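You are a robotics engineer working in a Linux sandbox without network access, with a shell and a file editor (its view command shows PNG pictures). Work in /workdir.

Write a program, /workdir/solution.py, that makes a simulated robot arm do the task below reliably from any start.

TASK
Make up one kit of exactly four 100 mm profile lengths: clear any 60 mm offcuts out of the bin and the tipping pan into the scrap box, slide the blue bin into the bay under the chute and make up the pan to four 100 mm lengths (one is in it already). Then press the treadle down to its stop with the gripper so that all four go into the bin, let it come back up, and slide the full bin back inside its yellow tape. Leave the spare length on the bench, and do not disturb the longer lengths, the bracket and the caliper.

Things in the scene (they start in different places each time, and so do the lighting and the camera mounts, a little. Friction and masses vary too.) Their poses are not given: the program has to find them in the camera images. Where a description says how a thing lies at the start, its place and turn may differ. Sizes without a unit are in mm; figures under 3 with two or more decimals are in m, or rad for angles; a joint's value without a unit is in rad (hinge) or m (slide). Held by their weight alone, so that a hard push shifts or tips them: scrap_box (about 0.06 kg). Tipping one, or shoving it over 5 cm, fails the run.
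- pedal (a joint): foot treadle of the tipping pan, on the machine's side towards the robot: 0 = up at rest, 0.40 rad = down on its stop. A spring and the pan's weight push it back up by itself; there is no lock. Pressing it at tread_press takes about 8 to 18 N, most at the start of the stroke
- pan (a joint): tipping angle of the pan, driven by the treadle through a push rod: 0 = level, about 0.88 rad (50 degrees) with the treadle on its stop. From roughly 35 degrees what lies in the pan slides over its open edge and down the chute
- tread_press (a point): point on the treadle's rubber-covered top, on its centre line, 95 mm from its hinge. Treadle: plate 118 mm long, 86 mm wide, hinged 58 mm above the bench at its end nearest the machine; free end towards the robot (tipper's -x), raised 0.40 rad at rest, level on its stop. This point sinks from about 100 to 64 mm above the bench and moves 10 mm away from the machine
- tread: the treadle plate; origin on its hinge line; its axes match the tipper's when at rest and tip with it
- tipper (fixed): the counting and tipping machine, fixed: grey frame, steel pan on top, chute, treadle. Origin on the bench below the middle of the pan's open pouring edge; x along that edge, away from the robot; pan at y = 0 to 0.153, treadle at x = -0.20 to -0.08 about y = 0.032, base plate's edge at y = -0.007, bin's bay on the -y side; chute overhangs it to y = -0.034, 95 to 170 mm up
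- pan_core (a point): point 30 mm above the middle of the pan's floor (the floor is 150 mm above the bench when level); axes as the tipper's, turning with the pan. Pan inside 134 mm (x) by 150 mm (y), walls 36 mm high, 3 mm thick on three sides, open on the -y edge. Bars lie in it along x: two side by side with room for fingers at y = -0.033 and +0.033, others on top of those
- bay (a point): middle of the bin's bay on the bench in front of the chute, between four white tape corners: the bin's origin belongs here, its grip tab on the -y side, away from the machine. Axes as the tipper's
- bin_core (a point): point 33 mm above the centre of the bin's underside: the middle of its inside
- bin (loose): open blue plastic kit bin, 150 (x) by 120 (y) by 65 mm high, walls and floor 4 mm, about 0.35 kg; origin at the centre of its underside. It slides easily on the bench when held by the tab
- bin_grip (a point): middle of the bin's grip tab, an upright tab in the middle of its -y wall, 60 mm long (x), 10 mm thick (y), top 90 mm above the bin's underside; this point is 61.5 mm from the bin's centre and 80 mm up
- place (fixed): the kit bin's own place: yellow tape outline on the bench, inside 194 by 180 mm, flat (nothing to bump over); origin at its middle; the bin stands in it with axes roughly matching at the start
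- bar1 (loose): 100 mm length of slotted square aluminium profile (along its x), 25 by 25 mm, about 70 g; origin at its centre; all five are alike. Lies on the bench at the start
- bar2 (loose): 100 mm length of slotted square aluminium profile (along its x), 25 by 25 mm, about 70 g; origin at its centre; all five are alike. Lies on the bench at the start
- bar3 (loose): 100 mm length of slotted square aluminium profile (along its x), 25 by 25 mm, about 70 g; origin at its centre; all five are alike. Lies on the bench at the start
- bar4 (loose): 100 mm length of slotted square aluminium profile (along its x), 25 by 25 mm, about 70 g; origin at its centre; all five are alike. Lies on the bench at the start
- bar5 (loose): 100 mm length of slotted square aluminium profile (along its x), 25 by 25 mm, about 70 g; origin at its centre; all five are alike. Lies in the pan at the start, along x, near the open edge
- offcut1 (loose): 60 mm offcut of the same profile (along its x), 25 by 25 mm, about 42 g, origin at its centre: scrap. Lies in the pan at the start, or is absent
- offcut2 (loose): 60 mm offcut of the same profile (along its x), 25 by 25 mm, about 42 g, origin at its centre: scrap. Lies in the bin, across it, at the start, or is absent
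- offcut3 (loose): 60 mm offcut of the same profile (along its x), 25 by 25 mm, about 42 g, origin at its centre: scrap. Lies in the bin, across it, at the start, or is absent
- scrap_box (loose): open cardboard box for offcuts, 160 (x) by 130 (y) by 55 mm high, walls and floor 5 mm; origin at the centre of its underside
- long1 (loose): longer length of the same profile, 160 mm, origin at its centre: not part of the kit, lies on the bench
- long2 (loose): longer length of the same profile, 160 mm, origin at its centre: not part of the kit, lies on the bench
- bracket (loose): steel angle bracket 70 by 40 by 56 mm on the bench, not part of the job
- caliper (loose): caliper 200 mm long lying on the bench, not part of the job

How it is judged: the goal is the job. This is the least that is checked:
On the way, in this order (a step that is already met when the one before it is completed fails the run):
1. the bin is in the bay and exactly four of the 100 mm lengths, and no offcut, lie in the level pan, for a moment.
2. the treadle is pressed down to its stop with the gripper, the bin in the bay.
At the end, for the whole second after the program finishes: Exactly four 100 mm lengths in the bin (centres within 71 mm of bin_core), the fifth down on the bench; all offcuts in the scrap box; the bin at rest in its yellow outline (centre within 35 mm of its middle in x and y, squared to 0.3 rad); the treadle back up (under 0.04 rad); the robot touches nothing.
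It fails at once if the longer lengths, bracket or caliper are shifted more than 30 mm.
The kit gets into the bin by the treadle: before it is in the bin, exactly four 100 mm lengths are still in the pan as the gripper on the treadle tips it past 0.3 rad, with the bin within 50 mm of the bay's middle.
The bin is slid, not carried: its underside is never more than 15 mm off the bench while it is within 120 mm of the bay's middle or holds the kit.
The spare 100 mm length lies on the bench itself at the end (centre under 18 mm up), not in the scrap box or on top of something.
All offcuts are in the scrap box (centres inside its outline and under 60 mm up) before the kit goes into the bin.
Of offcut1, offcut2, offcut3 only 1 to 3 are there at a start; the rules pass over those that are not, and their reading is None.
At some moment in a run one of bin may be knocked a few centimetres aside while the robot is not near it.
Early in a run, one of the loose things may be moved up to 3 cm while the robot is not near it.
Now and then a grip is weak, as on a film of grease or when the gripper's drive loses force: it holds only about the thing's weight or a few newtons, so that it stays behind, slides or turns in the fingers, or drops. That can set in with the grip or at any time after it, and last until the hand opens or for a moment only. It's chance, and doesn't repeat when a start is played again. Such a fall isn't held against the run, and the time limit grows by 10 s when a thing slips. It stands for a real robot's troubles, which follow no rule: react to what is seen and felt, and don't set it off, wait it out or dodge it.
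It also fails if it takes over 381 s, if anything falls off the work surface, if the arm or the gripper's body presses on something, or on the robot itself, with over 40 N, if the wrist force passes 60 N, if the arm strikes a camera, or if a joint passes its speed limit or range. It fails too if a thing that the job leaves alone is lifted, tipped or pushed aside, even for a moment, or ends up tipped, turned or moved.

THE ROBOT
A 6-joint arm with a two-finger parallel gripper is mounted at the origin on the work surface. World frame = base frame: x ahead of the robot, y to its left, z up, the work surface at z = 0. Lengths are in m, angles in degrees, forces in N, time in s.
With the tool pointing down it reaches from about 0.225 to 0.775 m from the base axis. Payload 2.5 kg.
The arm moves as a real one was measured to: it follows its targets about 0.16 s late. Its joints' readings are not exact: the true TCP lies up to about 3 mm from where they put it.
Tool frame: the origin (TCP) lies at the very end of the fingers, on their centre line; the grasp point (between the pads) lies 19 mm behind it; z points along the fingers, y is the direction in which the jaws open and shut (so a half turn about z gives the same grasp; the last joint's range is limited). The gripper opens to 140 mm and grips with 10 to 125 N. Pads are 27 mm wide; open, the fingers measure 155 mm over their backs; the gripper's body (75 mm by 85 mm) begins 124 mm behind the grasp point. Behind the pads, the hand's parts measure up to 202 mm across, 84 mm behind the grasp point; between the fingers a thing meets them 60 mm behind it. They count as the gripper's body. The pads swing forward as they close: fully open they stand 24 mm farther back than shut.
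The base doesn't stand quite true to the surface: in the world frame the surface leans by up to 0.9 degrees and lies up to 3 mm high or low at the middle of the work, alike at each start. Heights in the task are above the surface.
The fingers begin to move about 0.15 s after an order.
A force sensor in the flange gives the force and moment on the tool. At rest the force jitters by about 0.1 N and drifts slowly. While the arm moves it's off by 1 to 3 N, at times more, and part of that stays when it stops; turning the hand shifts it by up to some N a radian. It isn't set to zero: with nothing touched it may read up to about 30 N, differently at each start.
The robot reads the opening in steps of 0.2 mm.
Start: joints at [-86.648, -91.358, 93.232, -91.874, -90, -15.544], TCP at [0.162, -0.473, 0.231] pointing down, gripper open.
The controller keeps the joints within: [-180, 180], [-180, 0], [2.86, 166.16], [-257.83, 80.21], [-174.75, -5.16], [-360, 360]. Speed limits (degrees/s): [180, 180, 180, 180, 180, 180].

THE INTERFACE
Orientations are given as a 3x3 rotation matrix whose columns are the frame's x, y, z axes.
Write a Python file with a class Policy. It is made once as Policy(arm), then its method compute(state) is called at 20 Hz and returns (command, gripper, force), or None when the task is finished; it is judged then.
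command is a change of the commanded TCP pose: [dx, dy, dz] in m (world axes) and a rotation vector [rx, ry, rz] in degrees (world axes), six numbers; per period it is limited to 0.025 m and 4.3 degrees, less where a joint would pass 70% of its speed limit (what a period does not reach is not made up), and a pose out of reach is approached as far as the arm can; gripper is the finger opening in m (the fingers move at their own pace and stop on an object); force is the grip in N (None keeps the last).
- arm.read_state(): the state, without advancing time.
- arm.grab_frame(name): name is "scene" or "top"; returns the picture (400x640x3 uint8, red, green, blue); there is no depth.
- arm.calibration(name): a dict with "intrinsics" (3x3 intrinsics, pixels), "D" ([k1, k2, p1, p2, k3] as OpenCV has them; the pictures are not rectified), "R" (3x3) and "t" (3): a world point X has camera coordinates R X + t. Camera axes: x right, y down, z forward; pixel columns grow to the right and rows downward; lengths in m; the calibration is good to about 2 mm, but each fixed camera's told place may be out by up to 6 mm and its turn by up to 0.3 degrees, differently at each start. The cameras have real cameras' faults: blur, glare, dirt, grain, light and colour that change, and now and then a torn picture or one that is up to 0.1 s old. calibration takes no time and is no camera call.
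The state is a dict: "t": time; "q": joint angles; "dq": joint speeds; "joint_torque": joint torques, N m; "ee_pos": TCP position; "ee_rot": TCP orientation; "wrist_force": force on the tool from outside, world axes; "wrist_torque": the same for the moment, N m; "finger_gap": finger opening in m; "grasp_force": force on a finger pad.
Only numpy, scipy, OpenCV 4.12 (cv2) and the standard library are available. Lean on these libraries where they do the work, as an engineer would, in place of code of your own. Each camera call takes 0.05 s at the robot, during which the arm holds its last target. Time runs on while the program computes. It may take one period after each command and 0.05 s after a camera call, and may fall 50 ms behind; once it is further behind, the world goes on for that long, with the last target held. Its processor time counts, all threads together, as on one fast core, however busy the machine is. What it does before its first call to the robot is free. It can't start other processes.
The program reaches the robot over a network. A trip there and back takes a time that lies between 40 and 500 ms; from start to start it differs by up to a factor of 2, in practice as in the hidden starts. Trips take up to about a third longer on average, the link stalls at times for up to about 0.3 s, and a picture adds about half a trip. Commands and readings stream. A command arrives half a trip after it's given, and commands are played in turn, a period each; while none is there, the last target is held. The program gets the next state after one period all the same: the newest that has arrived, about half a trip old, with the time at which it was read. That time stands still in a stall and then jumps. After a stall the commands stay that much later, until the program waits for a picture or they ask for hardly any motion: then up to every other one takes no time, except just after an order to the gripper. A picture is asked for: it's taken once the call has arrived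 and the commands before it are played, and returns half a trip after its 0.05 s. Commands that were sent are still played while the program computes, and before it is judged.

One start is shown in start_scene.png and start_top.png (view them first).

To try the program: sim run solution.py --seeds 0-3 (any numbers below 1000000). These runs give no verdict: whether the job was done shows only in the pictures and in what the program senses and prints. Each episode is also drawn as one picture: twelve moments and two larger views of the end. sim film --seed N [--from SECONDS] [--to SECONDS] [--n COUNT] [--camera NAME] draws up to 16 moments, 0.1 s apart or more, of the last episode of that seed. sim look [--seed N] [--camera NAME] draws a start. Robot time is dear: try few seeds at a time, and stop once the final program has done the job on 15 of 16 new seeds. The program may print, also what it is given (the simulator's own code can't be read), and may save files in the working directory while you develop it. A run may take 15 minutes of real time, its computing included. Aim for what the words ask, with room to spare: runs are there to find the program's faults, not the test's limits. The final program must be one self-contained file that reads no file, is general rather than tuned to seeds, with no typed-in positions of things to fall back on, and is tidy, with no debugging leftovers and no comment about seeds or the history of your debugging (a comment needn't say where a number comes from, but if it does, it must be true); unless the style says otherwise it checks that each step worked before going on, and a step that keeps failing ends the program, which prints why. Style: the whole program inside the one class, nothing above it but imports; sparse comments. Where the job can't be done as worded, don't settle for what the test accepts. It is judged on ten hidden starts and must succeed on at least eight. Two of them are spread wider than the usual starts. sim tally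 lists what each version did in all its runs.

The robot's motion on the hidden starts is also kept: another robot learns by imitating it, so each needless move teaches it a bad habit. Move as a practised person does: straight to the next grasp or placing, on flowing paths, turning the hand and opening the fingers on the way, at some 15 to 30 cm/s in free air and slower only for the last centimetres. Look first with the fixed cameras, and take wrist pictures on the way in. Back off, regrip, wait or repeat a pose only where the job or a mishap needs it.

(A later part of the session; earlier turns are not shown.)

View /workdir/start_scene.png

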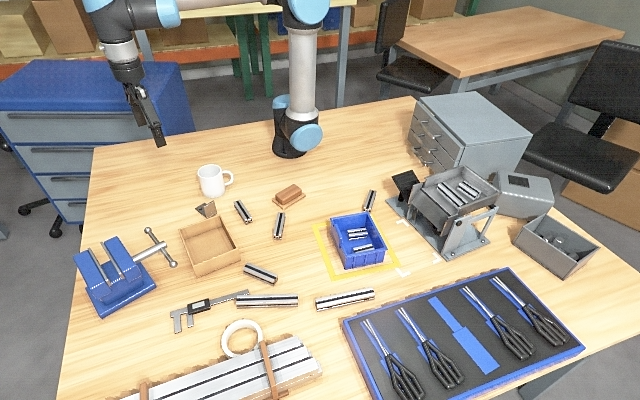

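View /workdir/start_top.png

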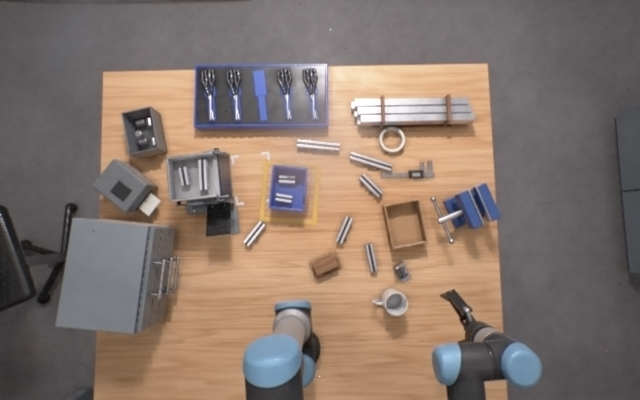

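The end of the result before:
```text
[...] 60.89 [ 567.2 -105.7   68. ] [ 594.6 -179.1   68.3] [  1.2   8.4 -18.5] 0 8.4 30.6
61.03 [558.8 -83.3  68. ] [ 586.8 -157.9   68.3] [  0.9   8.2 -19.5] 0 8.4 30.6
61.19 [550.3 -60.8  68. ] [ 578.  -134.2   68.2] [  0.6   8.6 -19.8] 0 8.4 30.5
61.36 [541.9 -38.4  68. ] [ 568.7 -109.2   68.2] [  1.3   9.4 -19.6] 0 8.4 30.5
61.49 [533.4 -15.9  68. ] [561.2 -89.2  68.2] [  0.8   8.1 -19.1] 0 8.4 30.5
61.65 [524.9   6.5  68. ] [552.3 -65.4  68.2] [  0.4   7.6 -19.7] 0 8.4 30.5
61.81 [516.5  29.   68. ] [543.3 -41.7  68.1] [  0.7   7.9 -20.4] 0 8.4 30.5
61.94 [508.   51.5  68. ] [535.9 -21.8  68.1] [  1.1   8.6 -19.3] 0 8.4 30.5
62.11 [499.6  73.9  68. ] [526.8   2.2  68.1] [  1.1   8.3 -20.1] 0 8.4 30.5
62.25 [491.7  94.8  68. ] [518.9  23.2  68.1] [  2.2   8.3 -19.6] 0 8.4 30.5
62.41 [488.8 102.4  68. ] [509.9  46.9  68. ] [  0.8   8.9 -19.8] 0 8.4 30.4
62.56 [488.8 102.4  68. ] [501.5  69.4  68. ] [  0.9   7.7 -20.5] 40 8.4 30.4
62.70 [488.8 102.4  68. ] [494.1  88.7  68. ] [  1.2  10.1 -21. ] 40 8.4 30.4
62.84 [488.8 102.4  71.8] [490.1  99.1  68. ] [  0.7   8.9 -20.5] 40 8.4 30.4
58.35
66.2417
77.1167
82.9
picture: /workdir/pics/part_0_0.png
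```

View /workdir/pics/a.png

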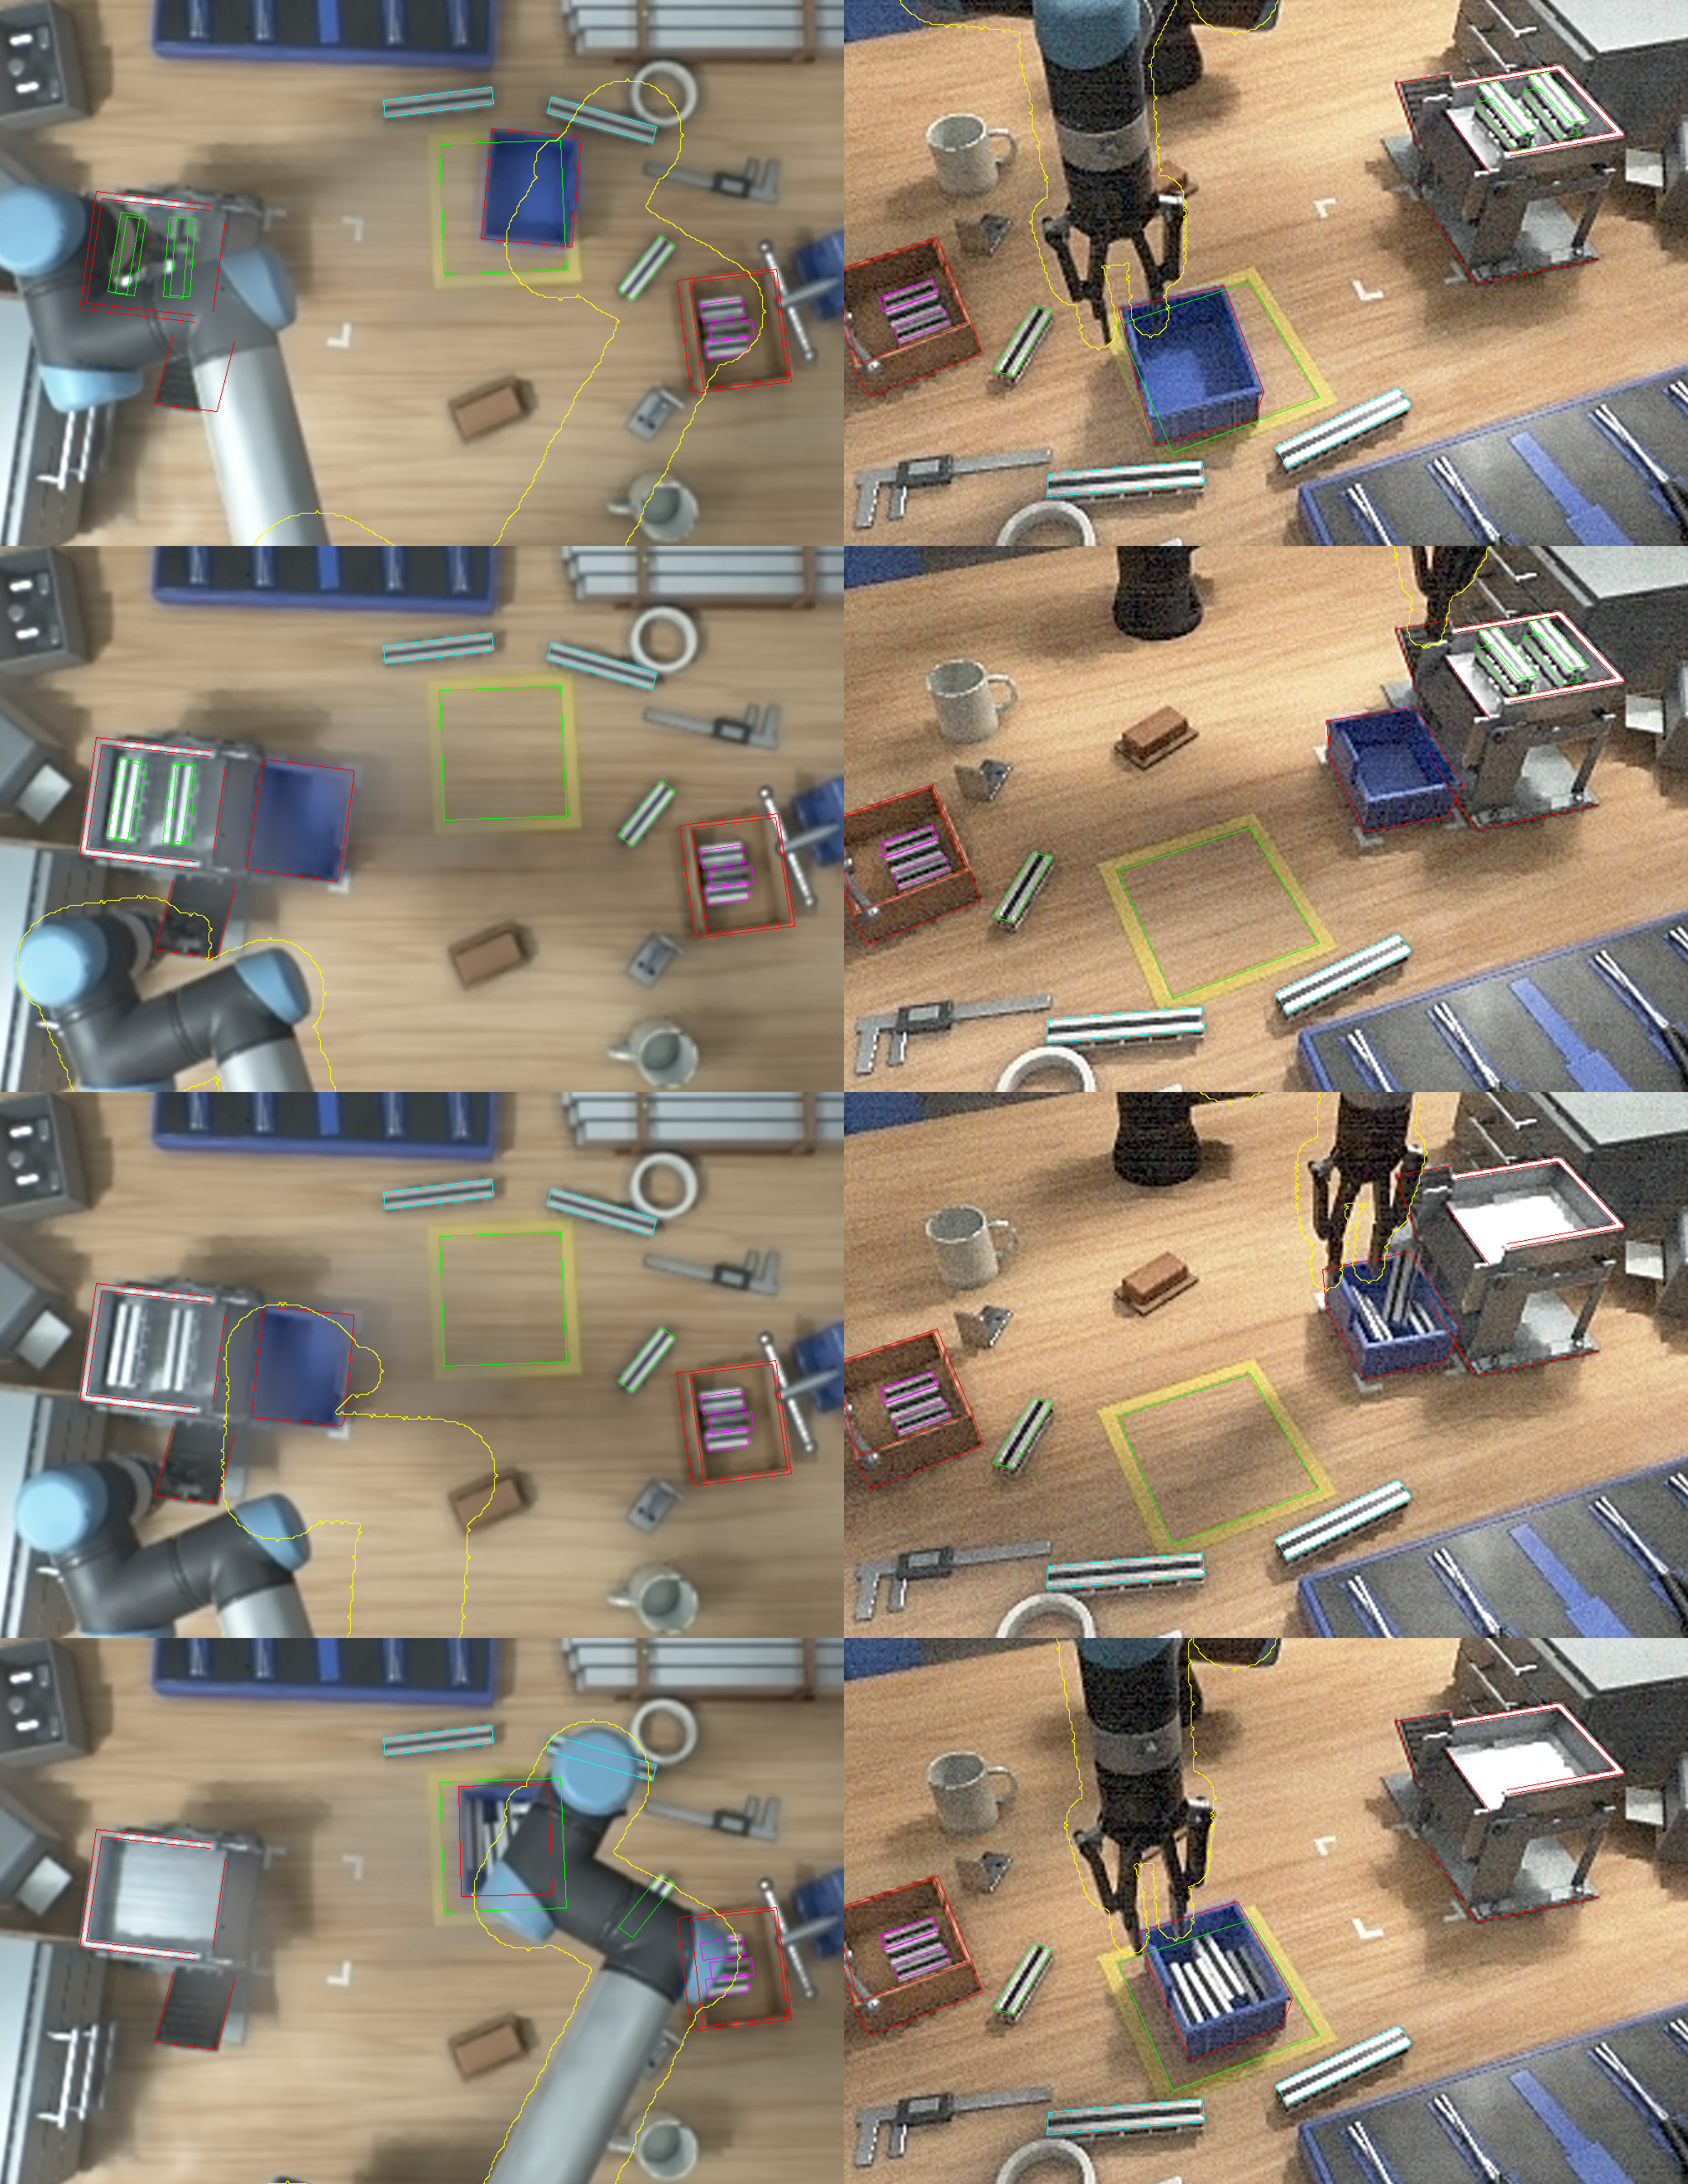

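```bash
cd /workdir; sim film --seed 0 --from 67.6 --to 69.1 --n 16; python3 -c "
import cv2
im=cv2.imread('pics/part_0_0.png');print(im.shape)
H,W=im.shape[0]//4,im.shape[1]//4
import numpy as np
c=[cv2.resize(im[r*H+int(.2*H):r*H+int(.62*H),k*W+int(.52*W):k*W+int(.85*W)],(400,380),interpolation=cv2.INTER_CUBIC) for r in range(4) for k in range(4)]
cv2.imwrite('pics/a.png',np.vstack([np.hstack(c[i:i+4]) for i in range(0,16,4)]))"
```

View /workdir/pics/a.png

```text
picture: /workdir/pics/part_1_0.png
(675, 1200, 3)
```

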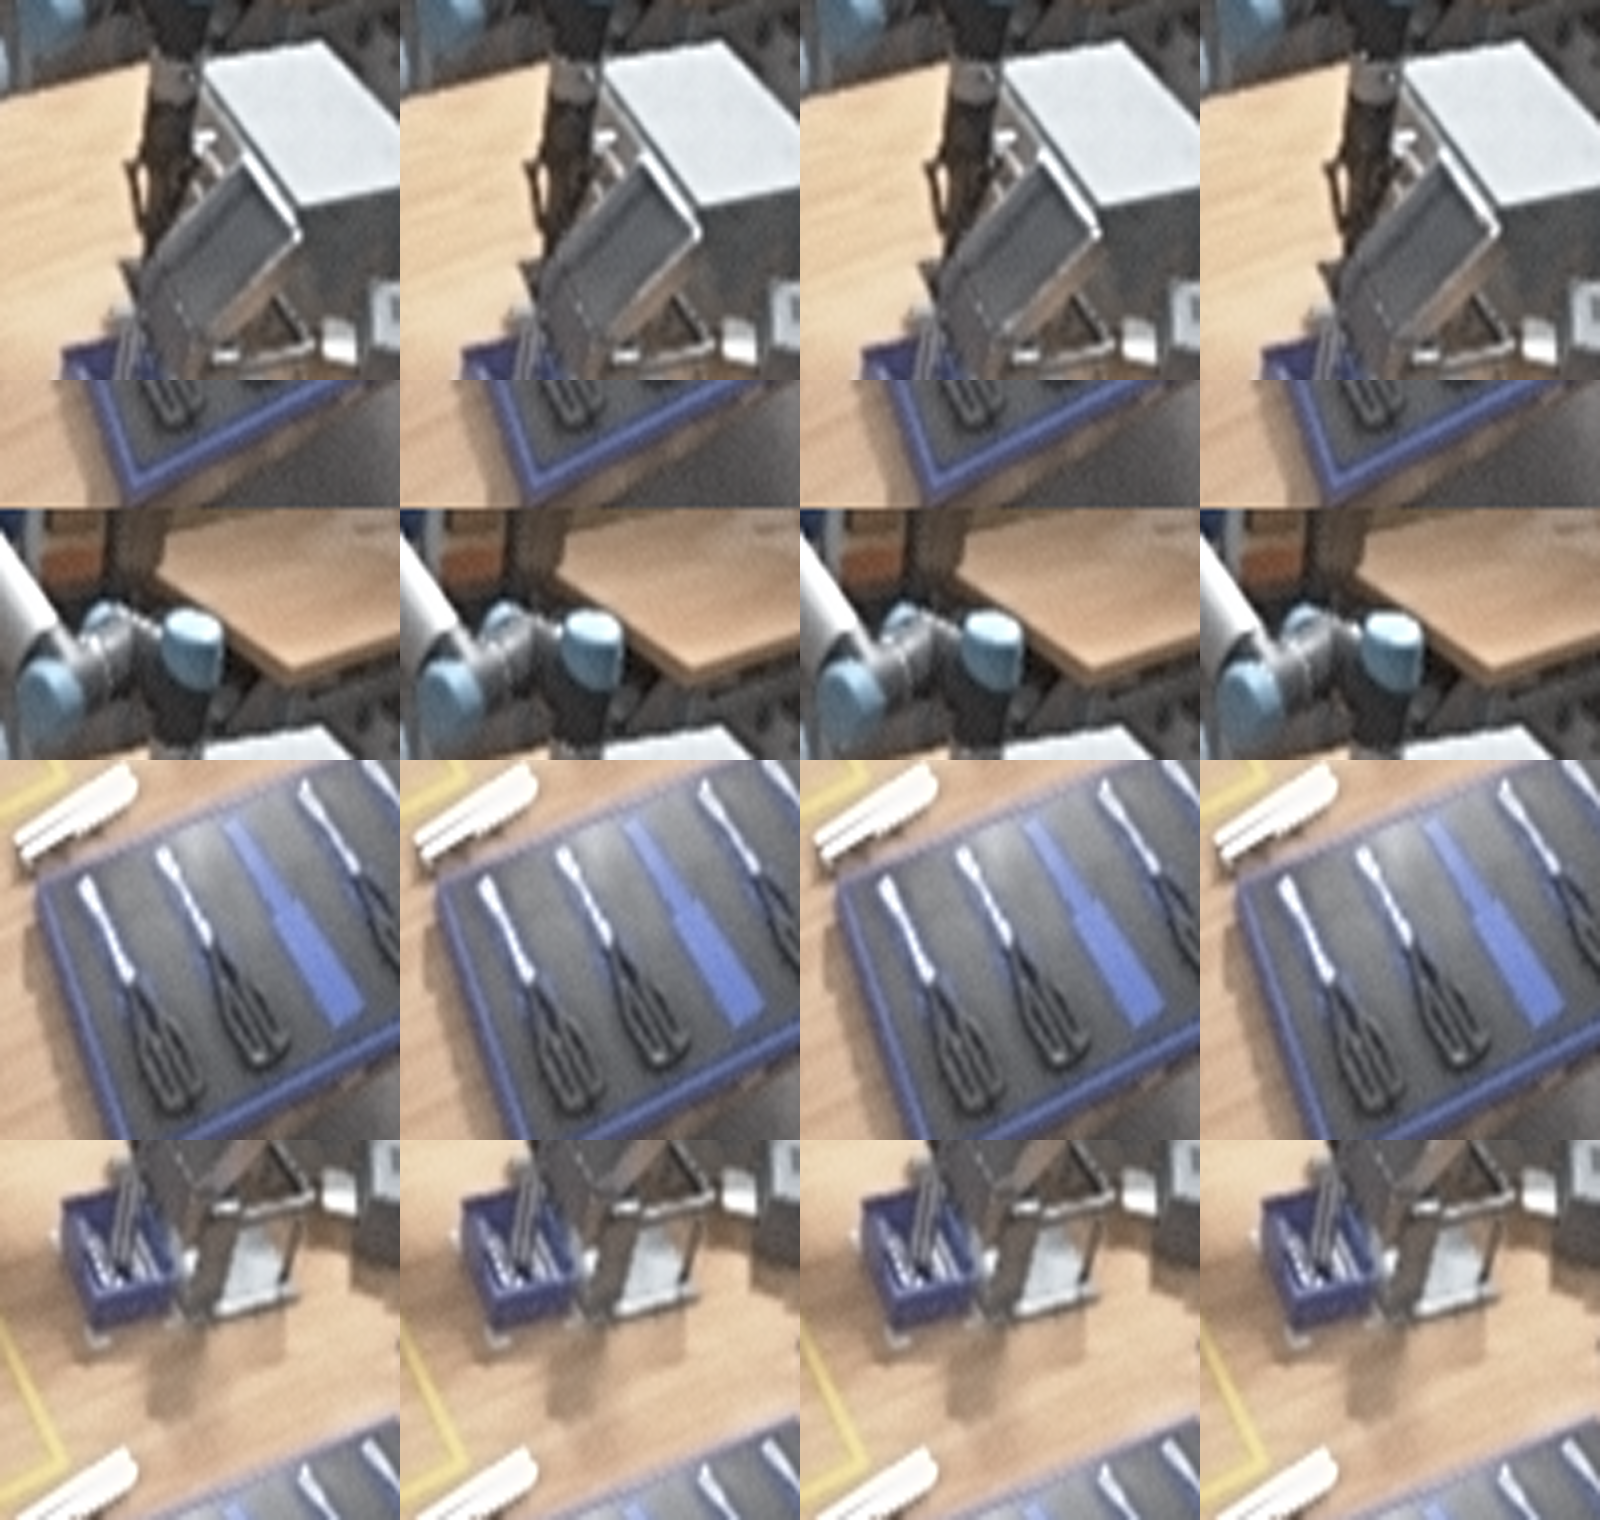

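```bash
cd /workdir; cat > crop.py <<'E'
import cv2,sys,numpy as np
im=cv2.imread(sys.argv[1]);print(im.shape)
H,W=225,300;R=im.shape[0]//H
c=[cv2.resize(im[r*H+60:r*H+135,k*W+160:k*W+240],(400,375),interpolation=cv2.INTER_CUBIC) for r in range(R) for k in range(4)]
cv2.imwrite('pics/a.png',np.vstack([np.hstack(c[i:i+4]) for i in range(0,4*R,4)]))
E
python3 crop.py pics/part_1_0.png
```

View /workdir/pics/a.png

```text
(900, 1200, 3)
```

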